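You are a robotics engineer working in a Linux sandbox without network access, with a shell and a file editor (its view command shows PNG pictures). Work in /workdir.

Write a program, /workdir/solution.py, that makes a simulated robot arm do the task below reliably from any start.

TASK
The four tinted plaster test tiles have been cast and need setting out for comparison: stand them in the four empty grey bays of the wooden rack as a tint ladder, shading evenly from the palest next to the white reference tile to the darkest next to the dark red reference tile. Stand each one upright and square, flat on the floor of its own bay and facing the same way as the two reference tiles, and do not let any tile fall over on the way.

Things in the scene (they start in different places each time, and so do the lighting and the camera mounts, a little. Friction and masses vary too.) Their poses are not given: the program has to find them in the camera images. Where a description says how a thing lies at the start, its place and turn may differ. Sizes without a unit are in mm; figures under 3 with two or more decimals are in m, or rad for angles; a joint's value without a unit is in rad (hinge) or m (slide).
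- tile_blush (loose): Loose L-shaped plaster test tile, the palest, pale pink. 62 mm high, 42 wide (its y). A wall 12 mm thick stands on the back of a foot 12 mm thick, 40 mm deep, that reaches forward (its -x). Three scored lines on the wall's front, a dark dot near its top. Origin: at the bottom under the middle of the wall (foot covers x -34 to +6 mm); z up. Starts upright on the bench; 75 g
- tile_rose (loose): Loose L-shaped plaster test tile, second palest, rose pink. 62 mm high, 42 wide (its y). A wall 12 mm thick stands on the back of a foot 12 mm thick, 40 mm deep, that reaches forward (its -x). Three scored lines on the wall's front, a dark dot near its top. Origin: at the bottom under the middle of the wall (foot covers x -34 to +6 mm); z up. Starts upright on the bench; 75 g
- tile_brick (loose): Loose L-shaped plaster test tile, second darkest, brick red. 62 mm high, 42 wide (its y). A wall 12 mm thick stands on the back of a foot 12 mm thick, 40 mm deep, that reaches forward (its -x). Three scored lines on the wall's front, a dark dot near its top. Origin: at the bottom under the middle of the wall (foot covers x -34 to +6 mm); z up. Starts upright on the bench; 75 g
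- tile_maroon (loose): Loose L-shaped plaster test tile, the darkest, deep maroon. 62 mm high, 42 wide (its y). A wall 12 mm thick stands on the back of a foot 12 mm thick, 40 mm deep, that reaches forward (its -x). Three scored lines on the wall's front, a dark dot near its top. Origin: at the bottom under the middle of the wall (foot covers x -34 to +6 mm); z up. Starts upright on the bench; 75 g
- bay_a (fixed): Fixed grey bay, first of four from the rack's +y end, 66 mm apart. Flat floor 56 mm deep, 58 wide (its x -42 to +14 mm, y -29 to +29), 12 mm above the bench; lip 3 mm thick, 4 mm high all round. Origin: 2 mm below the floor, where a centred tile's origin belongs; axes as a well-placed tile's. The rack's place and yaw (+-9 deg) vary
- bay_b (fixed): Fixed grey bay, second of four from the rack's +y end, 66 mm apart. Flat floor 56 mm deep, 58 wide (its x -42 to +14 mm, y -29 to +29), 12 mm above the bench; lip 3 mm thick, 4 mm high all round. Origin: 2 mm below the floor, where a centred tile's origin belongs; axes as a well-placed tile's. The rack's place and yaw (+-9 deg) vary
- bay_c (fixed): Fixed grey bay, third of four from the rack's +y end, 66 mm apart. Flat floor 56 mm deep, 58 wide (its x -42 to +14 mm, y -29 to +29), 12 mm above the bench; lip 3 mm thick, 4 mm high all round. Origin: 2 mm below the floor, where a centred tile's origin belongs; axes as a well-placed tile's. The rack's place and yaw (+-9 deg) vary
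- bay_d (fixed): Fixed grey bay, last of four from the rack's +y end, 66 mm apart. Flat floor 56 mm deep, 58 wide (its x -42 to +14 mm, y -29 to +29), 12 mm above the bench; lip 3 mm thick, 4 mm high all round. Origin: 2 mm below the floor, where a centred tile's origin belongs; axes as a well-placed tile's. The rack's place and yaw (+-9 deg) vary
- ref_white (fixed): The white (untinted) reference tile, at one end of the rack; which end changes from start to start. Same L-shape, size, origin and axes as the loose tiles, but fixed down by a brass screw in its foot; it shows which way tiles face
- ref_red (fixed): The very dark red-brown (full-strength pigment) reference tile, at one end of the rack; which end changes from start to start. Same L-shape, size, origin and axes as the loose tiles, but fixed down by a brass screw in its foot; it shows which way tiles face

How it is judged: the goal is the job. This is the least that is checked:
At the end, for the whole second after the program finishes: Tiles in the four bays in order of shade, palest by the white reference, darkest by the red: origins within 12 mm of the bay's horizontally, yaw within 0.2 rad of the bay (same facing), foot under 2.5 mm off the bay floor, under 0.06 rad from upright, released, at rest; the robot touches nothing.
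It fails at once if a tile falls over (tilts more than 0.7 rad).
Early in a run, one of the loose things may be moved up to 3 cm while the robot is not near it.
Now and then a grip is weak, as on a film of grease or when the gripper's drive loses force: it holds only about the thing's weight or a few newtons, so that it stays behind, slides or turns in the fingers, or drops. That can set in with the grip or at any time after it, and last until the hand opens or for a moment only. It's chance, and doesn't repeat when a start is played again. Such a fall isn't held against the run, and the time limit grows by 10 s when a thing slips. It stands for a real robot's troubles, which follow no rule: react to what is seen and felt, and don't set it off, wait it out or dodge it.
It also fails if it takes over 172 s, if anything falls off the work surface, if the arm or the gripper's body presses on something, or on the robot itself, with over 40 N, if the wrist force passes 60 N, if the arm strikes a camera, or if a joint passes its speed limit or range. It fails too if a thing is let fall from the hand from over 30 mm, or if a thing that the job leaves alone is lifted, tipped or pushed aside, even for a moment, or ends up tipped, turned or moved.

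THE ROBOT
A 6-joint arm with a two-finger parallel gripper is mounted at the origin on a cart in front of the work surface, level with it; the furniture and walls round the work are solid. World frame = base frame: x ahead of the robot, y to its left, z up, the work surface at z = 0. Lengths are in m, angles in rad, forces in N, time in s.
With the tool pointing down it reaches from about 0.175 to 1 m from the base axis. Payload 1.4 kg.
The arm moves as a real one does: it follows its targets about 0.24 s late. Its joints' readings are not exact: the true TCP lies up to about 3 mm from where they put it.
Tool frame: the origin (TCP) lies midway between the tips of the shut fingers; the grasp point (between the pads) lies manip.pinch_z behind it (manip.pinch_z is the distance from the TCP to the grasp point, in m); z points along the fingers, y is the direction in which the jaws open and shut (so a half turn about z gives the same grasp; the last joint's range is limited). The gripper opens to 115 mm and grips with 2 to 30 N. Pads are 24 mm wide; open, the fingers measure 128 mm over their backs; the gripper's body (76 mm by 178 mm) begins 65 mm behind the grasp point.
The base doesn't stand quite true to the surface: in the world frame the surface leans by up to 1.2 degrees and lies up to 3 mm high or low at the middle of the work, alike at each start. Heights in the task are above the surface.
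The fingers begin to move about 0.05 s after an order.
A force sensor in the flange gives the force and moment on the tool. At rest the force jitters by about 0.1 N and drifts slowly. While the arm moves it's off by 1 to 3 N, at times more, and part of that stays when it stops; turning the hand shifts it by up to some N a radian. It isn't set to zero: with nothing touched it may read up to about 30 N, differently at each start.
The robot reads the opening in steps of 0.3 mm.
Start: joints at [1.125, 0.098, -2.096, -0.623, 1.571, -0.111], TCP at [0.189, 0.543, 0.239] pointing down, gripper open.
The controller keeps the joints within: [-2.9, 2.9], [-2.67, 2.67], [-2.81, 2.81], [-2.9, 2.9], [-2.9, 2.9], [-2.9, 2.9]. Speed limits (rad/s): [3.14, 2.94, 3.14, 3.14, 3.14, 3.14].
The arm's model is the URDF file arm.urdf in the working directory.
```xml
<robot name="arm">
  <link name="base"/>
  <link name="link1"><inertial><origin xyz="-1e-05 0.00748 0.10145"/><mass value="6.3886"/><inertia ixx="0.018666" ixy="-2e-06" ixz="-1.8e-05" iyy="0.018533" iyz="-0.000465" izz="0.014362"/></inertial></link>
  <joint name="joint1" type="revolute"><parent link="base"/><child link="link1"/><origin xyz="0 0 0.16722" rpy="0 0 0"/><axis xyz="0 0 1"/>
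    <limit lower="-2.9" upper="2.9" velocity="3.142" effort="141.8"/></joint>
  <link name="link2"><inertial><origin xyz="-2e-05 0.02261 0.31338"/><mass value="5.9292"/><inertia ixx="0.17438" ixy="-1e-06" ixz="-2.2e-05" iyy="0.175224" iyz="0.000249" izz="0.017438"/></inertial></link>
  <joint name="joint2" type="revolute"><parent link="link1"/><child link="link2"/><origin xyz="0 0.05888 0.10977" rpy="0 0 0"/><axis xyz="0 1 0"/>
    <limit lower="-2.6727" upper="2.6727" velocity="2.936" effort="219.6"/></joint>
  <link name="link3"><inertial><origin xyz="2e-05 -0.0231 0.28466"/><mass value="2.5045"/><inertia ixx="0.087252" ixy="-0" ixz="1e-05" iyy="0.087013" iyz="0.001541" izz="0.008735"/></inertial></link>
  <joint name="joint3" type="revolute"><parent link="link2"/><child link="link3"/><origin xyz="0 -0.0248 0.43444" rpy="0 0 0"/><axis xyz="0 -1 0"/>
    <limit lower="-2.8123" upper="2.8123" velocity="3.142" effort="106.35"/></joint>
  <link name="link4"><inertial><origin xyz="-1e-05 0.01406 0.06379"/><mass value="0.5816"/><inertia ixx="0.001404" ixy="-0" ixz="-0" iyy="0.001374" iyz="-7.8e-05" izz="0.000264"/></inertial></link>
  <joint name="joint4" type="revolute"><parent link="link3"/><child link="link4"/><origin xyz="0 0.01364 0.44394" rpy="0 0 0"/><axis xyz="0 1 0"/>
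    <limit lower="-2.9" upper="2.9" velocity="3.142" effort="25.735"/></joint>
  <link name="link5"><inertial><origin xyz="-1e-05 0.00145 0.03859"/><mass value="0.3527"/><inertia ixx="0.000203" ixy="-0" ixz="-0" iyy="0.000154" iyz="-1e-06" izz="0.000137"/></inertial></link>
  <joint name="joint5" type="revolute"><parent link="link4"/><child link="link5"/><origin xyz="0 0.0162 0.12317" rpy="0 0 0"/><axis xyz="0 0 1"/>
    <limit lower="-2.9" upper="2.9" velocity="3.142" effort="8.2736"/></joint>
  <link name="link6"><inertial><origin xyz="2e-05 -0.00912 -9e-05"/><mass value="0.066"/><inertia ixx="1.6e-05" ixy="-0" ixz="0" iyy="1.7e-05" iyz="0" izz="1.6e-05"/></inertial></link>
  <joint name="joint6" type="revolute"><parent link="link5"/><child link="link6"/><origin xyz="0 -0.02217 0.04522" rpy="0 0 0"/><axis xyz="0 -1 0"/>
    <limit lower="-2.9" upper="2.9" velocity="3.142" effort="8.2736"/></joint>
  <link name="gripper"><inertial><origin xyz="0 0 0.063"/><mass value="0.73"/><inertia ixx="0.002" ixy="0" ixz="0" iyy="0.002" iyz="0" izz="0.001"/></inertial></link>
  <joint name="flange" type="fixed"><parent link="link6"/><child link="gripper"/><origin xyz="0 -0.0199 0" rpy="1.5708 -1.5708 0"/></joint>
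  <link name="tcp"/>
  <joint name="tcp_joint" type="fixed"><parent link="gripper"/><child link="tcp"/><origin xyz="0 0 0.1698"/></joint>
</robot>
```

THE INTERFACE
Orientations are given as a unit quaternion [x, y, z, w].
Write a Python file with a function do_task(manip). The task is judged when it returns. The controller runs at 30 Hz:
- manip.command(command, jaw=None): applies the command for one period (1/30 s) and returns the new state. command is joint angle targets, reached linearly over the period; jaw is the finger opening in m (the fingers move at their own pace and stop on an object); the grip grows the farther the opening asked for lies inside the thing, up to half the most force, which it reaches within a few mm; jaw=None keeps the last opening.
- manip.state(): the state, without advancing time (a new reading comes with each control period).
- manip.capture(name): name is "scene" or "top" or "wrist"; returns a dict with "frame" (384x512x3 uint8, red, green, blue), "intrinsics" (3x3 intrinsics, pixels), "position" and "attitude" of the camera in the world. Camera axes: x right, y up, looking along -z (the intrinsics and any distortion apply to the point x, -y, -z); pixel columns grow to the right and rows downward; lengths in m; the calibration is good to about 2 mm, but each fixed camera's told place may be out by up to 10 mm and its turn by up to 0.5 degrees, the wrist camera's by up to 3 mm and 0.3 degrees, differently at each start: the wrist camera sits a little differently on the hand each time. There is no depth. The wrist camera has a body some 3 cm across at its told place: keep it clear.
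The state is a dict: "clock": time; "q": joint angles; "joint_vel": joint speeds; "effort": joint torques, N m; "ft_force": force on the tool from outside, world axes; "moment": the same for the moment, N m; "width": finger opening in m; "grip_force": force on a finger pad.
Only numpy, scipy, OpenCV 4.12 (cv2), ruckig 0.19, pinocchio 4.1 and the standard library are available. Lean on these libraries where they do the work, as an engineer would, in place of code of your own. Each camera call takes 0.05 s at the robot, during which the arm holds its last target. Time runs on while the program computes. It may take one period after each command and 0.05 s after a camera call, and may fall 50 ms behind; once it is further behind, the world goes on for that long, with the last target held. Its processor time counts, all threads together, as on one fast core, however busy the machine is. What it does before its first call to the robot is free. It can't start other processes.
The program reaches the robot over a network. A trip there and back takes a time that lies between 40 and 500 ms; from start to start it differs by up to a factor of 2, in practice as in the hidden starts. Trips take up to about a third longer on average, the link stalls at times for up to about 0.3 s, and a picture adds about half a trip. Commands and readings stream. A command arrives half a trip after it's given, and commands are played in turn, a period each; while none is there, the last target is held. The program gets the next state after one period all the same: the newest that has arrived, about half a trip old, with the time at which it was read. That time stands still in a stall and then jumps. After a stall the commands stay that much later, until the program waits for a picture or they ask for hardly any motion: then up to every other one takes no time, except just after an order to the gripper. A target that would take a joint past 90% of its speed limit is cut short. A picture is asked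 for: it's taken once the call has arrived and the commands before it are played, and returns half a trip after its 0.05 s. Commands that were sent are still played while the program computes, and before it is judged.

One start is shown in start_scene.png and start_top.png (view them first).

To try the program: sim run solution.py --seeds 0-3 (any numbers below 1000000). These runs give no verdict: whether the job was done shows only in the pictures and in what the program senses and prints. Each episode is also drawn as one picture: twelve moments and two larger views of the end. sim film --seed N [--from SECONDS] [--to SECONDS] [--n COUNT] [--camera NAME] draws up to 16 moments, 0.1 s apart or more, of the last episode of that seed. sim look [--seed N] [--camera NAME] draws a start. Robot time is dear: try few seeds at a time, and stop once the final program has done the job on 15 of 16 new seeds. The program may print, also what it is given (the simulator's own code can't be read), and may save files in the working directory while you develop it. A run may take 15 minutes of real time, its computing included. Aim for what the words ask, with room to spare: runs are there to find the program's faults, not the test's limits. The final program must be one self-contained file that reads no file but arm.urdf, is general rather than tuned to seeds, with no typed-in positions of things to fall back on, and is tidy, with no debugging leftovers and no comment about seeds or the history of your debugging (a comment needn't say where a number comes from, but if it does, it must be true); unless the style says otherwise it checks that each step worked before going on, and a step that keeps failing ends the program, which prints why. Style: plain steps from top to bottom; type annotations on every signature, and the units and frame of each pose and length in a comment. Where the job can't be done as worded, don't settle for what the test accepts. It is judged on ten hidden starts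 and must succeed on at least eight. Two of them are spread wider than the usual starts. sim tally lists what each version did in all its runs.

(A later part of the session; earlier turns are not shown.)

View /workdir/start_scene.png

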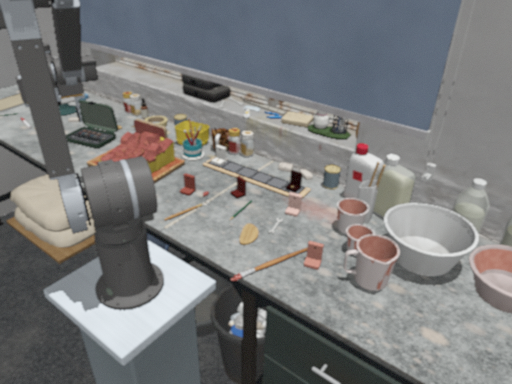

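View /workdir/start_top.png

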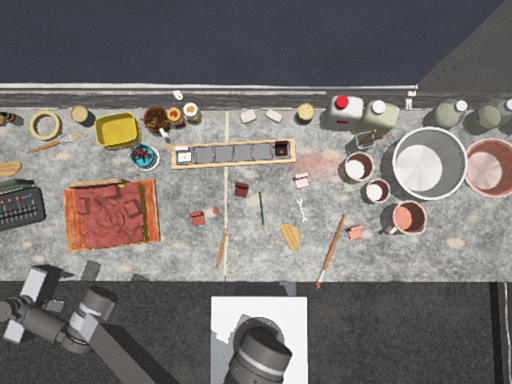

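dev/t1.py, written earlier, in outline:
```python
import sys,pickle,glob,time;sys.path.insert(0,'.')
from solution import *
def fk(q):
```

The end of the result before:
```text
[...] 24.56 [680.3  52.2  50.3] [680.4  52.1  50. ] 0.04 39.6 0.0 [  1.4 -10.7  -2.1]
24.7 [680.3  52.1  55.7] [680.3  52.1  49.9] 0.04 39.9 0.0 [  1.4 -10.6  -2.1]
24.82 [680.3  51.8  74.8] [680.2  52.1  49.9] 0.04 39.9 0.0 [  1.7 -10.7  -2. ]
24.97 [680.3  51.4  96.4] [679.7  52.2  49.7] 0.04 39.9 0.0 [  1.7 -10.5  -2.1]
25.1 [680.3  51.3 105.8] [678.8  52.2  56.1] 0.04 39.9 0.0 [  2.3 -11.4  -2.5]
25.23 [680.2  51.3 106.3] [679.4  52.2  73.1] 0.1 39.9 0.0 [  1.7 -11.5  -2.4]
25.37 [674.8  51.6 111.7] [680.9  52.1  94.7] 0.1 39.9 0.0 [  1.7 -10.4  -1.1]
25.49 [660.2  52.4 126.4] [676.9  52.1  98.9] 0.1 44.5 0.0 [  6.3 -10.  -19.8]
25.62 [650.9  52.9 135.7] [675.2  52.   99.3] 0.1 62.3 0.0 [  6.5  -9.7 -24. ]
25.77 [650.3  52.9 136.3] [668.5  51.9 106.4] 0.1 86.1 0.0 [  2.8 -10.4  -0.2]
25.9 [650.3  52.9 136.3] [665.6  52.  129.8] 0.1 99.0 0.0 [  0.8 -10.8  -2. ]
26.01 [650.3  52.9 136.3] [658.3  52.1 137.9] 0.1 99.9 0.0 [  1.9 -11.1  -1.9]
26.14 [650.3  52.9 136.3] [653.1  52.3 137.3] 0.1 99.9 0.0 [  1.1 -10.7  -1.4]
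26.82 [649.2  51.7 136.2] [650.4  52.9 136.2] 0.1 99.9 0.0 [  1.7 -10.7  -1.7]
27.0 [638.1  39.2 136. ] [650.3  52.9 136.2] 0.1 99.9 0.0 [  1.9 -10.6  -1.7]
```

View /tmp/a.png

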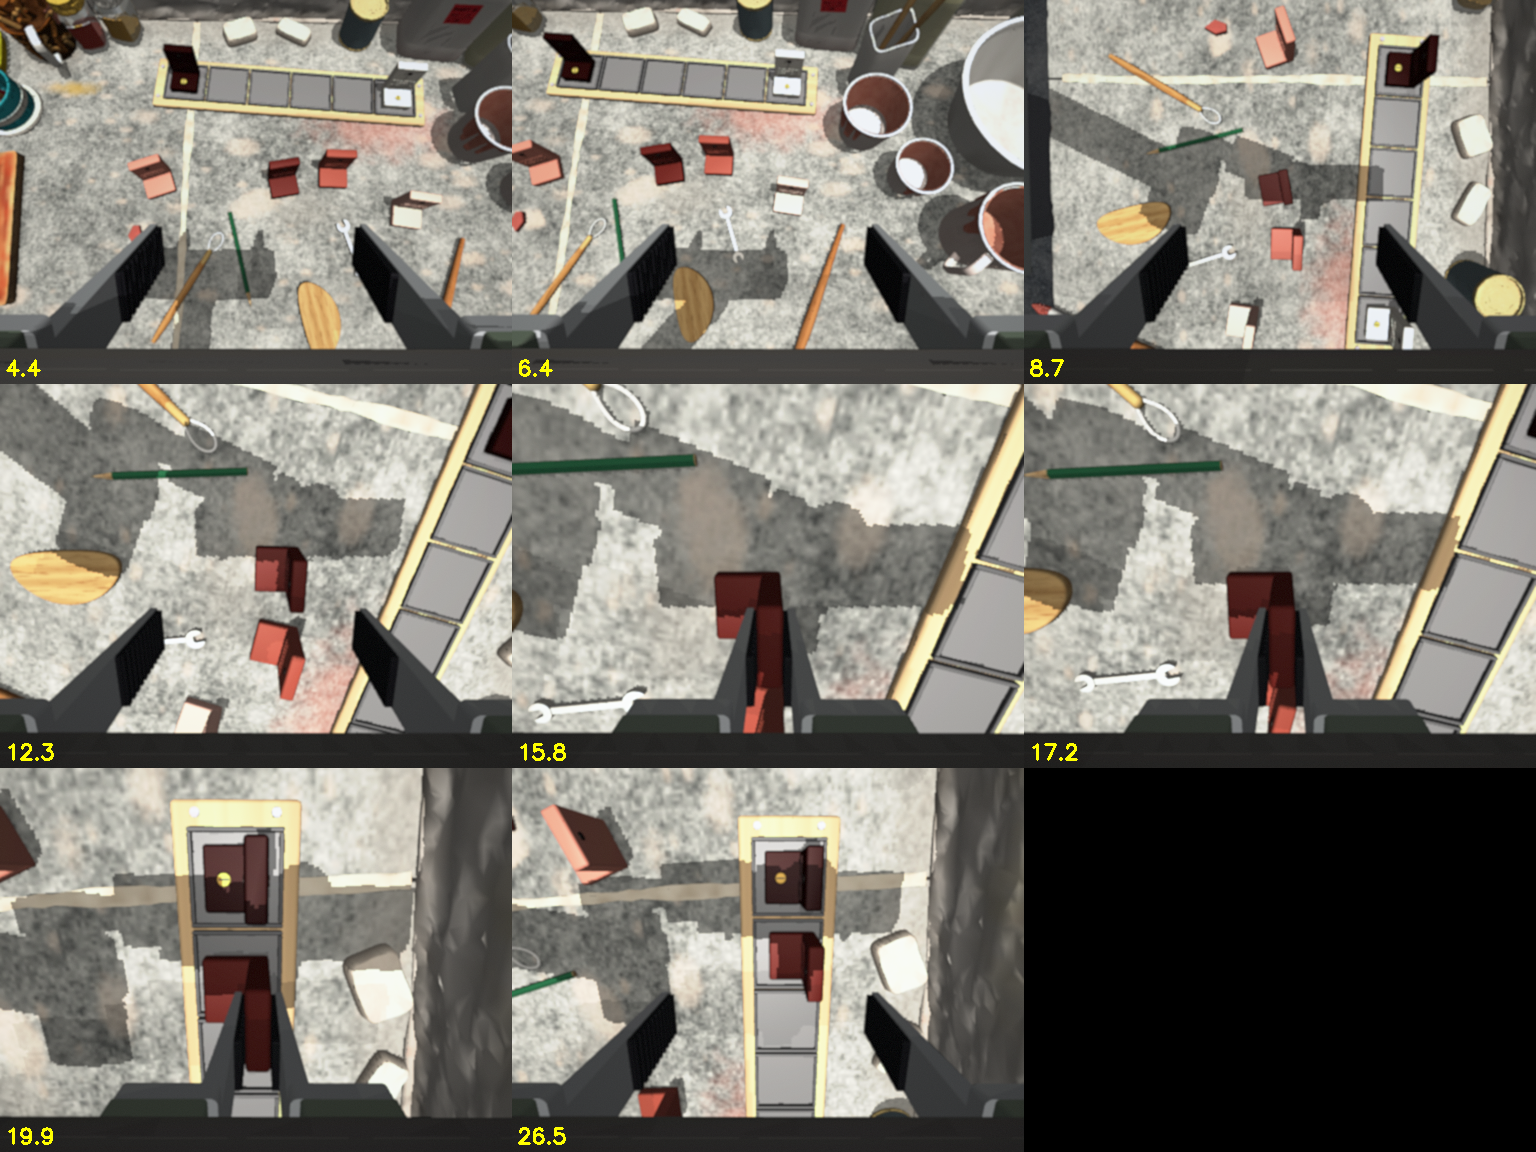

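```bash
cd /workdir; sim film --seed 5 --from 24.8 --to 26 --n 4 --camera scene; sim film --seed 5 --from 24.8 --to 26 --n 4 --camera top; python3 - <<'E'
import sys,pickle;sys.path.insert(0,'.');sys.path.insert(0,'dev')
from t1 import *
log,pics=pickle.load(open(f'data/r_18491.pkl','rb'))
f0=log[0][2]['ft_force'];m0=None
for q,j,s in log:
    if 25<s['clock']<25.2: m0=s['moment'];f0=s['ft_force']
    if m0 is not None and abs(s['ft_force'][2]-f0[2])>5 and j>.03: print(s['clock'],fk(s['q'])[:3,3],s['ft_force']-f0,s['moment']-m0)
E
```

```text
picture: /workdir/pics/part_0_5.png
picture: /workdir/pics/part_1_5.png
25.425 [0.6792 0.0521 0.0982] [  2.7022   1.4853 -16.7397] [-0.036   1.3774  0.0114]
25.4667 [0.6775 0.0522 0.0987] [  2.7692   1.2609 -15.3357] [-0.0143  1.2458  0.0345]
25.4917 [0.6769 0.0521 0.0989] [  3.3716   1.526  -17.7643] [-0.0031  1.4662  0.0388]
25.5167 [0.6766 0.0521 0.099 ] [  2.921    1.9649 -17.6253] [-0.0075  1.4487  0.0713]
25.5583 [0.6762 0.0521 0.0991] [  3.294    2.1179 -18.3764] [-0.0061  1.5012  0.0903]
25.5917 [0.6758 0.052  0.0992] [  3.0542   1.7896 -20.337 ] [-0.0138  1.6494  0.0841]
25.6167 [0.6752 0.052  0.0993] [  3.552    1.768  -21.9737] [-0.0093  1.8059  0.0667]
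25.65 [0.674  0.0519 0.0996] [  5.2651   1.6117 -25.9763] [-0.0247  2.1025  0.0657]
25.675 [0.6726 0.0519 0.0999] [  6.5911   1.8945 -27.7944] [0.0066 2.266  0.0651]
25.7083 [0.67   0.0519 0.1004] [  6.4199   1.8038 -30.2937] [-0.1197  2.544   0.0403]
40.475 [ 0.6777 -0.014   0.0518] [-3.556   0.5043 10.6743] [0.0351 0.7088 0.0052]
40.5083 [ 0.6777 -0.014   0.0518] [-3.9707  0.5271 10.8728] [0.0235 0.7043 0.0022]
40.5417 [ 0.6777 -0.014   0.0518] [-3.6987  0.6169 10.7972] [0.0353 0.7047 0.0067]
40.575 [ 0.6777 -0.014   0.0518] [-3.965   0.4271 10.6428] [ 0.0342  0.7106 -0.0003]
40.6 [ 0.6777 -0.014   0.0518] [-3.7117  0.6412 10.7251] [0.038  0.7116 0.0061]
40.6333 [ 0.6777 -0.014   0.0518] [-3.7413  0.4835 10.6365] [0.0362 0.7076 0.0041]
40.6583 [ 0.6777 -0.014   0.0518] [-3.9589  0.9214 10.7462] [0.036  0.7068 0.0038]
41.8583 [ 0.6738 -0.0136  0.0975] [  1.2458   1.5734 -14.12  ] [-0.0548  1.3493 -0.0154]
41.9 [ 0.6726 -0.0135  0.0978] [  2.4647   1.7292 -17.3394] [-0.0699  1.5194  0.0254]
41.9417 [ 0.672  -0.0135  0.098 ] [  2.4701   2.1167 -16.657 ] [-0.074   1.4878  0.0677]
41.975 [ 0.6717 -0.0135  0.0981] [  2.4719   2.5794 -18.0042] [-0.083   1.5664  0.0865]
42.0083 [ 0.6713 -0.0135  0.0983] [  3.2446   1.8373 -19.394 ] [-0.1169  1.6774  0.0683]
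42.0417 [ 0.6706 -0.0136  0.0986] [  3.7484   1.5824 -22.3922] [-0.1668  1.8621  0.0391]
42.05 [ 0.6703 -0.0136  0.0987] [  4.4927   1.7801 -22.488 ] [-0.2061  1.8992  0.0334]
57.5583 [ 0.6728 -0.0799  0.0504] [-3.2176  0.8446  9.5772] [-0.0156  0.6081 -0.0096]
57.5833 [ 0.6728 -0.0799  0.0504] [-3.4389  0.7119  9.2908] [-0.0091  0.6132 -0.0069]
57.6167 [ 0.6728 -0.0799  0.0504] [-3.2174  0.9184  9.521 ] [-0.0025  0.6044 -0.0145]
57.6583 [ 0.6728 -0.0799  0.0504] [-3.2497  0.7742  9.5271] [-0.0148  0.6122 -0.0065]
57.6833 [ 0.6728 -0.0799  0.0504] [-3.4878  0.8972  9.5106] [-0.0043  0.6095 -0.0129]
57.7167 [ 0.6728 -0.0799  0.0504] [-3.3456  0.8552  9.4089] [-0.0069  0.6126 -0.0069]
57.75 [ 0.6728 -0.0799  0.0504] [-3.3056  1.0377  9.5168] [-0.0138  0.6189 -0.0028]
73.95 [ 0.6683 -0.1459  0.0495] [-2.9639  1.1037  9.5612] [ 0.1417  0.6081 -0.0061]
73.9833 [ 0.6683 -0.1459  0.0495] [-3.2947  1.1689  9.5581] [0.148  0.6036 0.0034]
74.0167 [ 0.6683 -0.1459  0.0495] [-3.1377  1.1064  9.7134] [ 0.1414  0.6015 -0.003 ]
74.05 [ 0.6683 -0.1459  0.0495] [-3.1116  1.2113  9.4994] [0.1489 0.5984 0.0064]
74.0833 [ 0.6683 -0.1459  0.0495] [-3.2056  1.2307  9.6451] [0.1316 0.5961 0.0028]
74.1083 [ 0.6683 -0.1459  0.0495] [-3.1439  1.0828  9.4689] [ 0.1441  0.597  -0.0024]
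74.1417 [ 0.6683 -0.1459  0.0495] [-3.2777  0.9937  9.3889] [0.1264 0.6055 0.0009]
```

View /workdir/pics/part_0_5.png

View /workdir/pics/part_1_5.png

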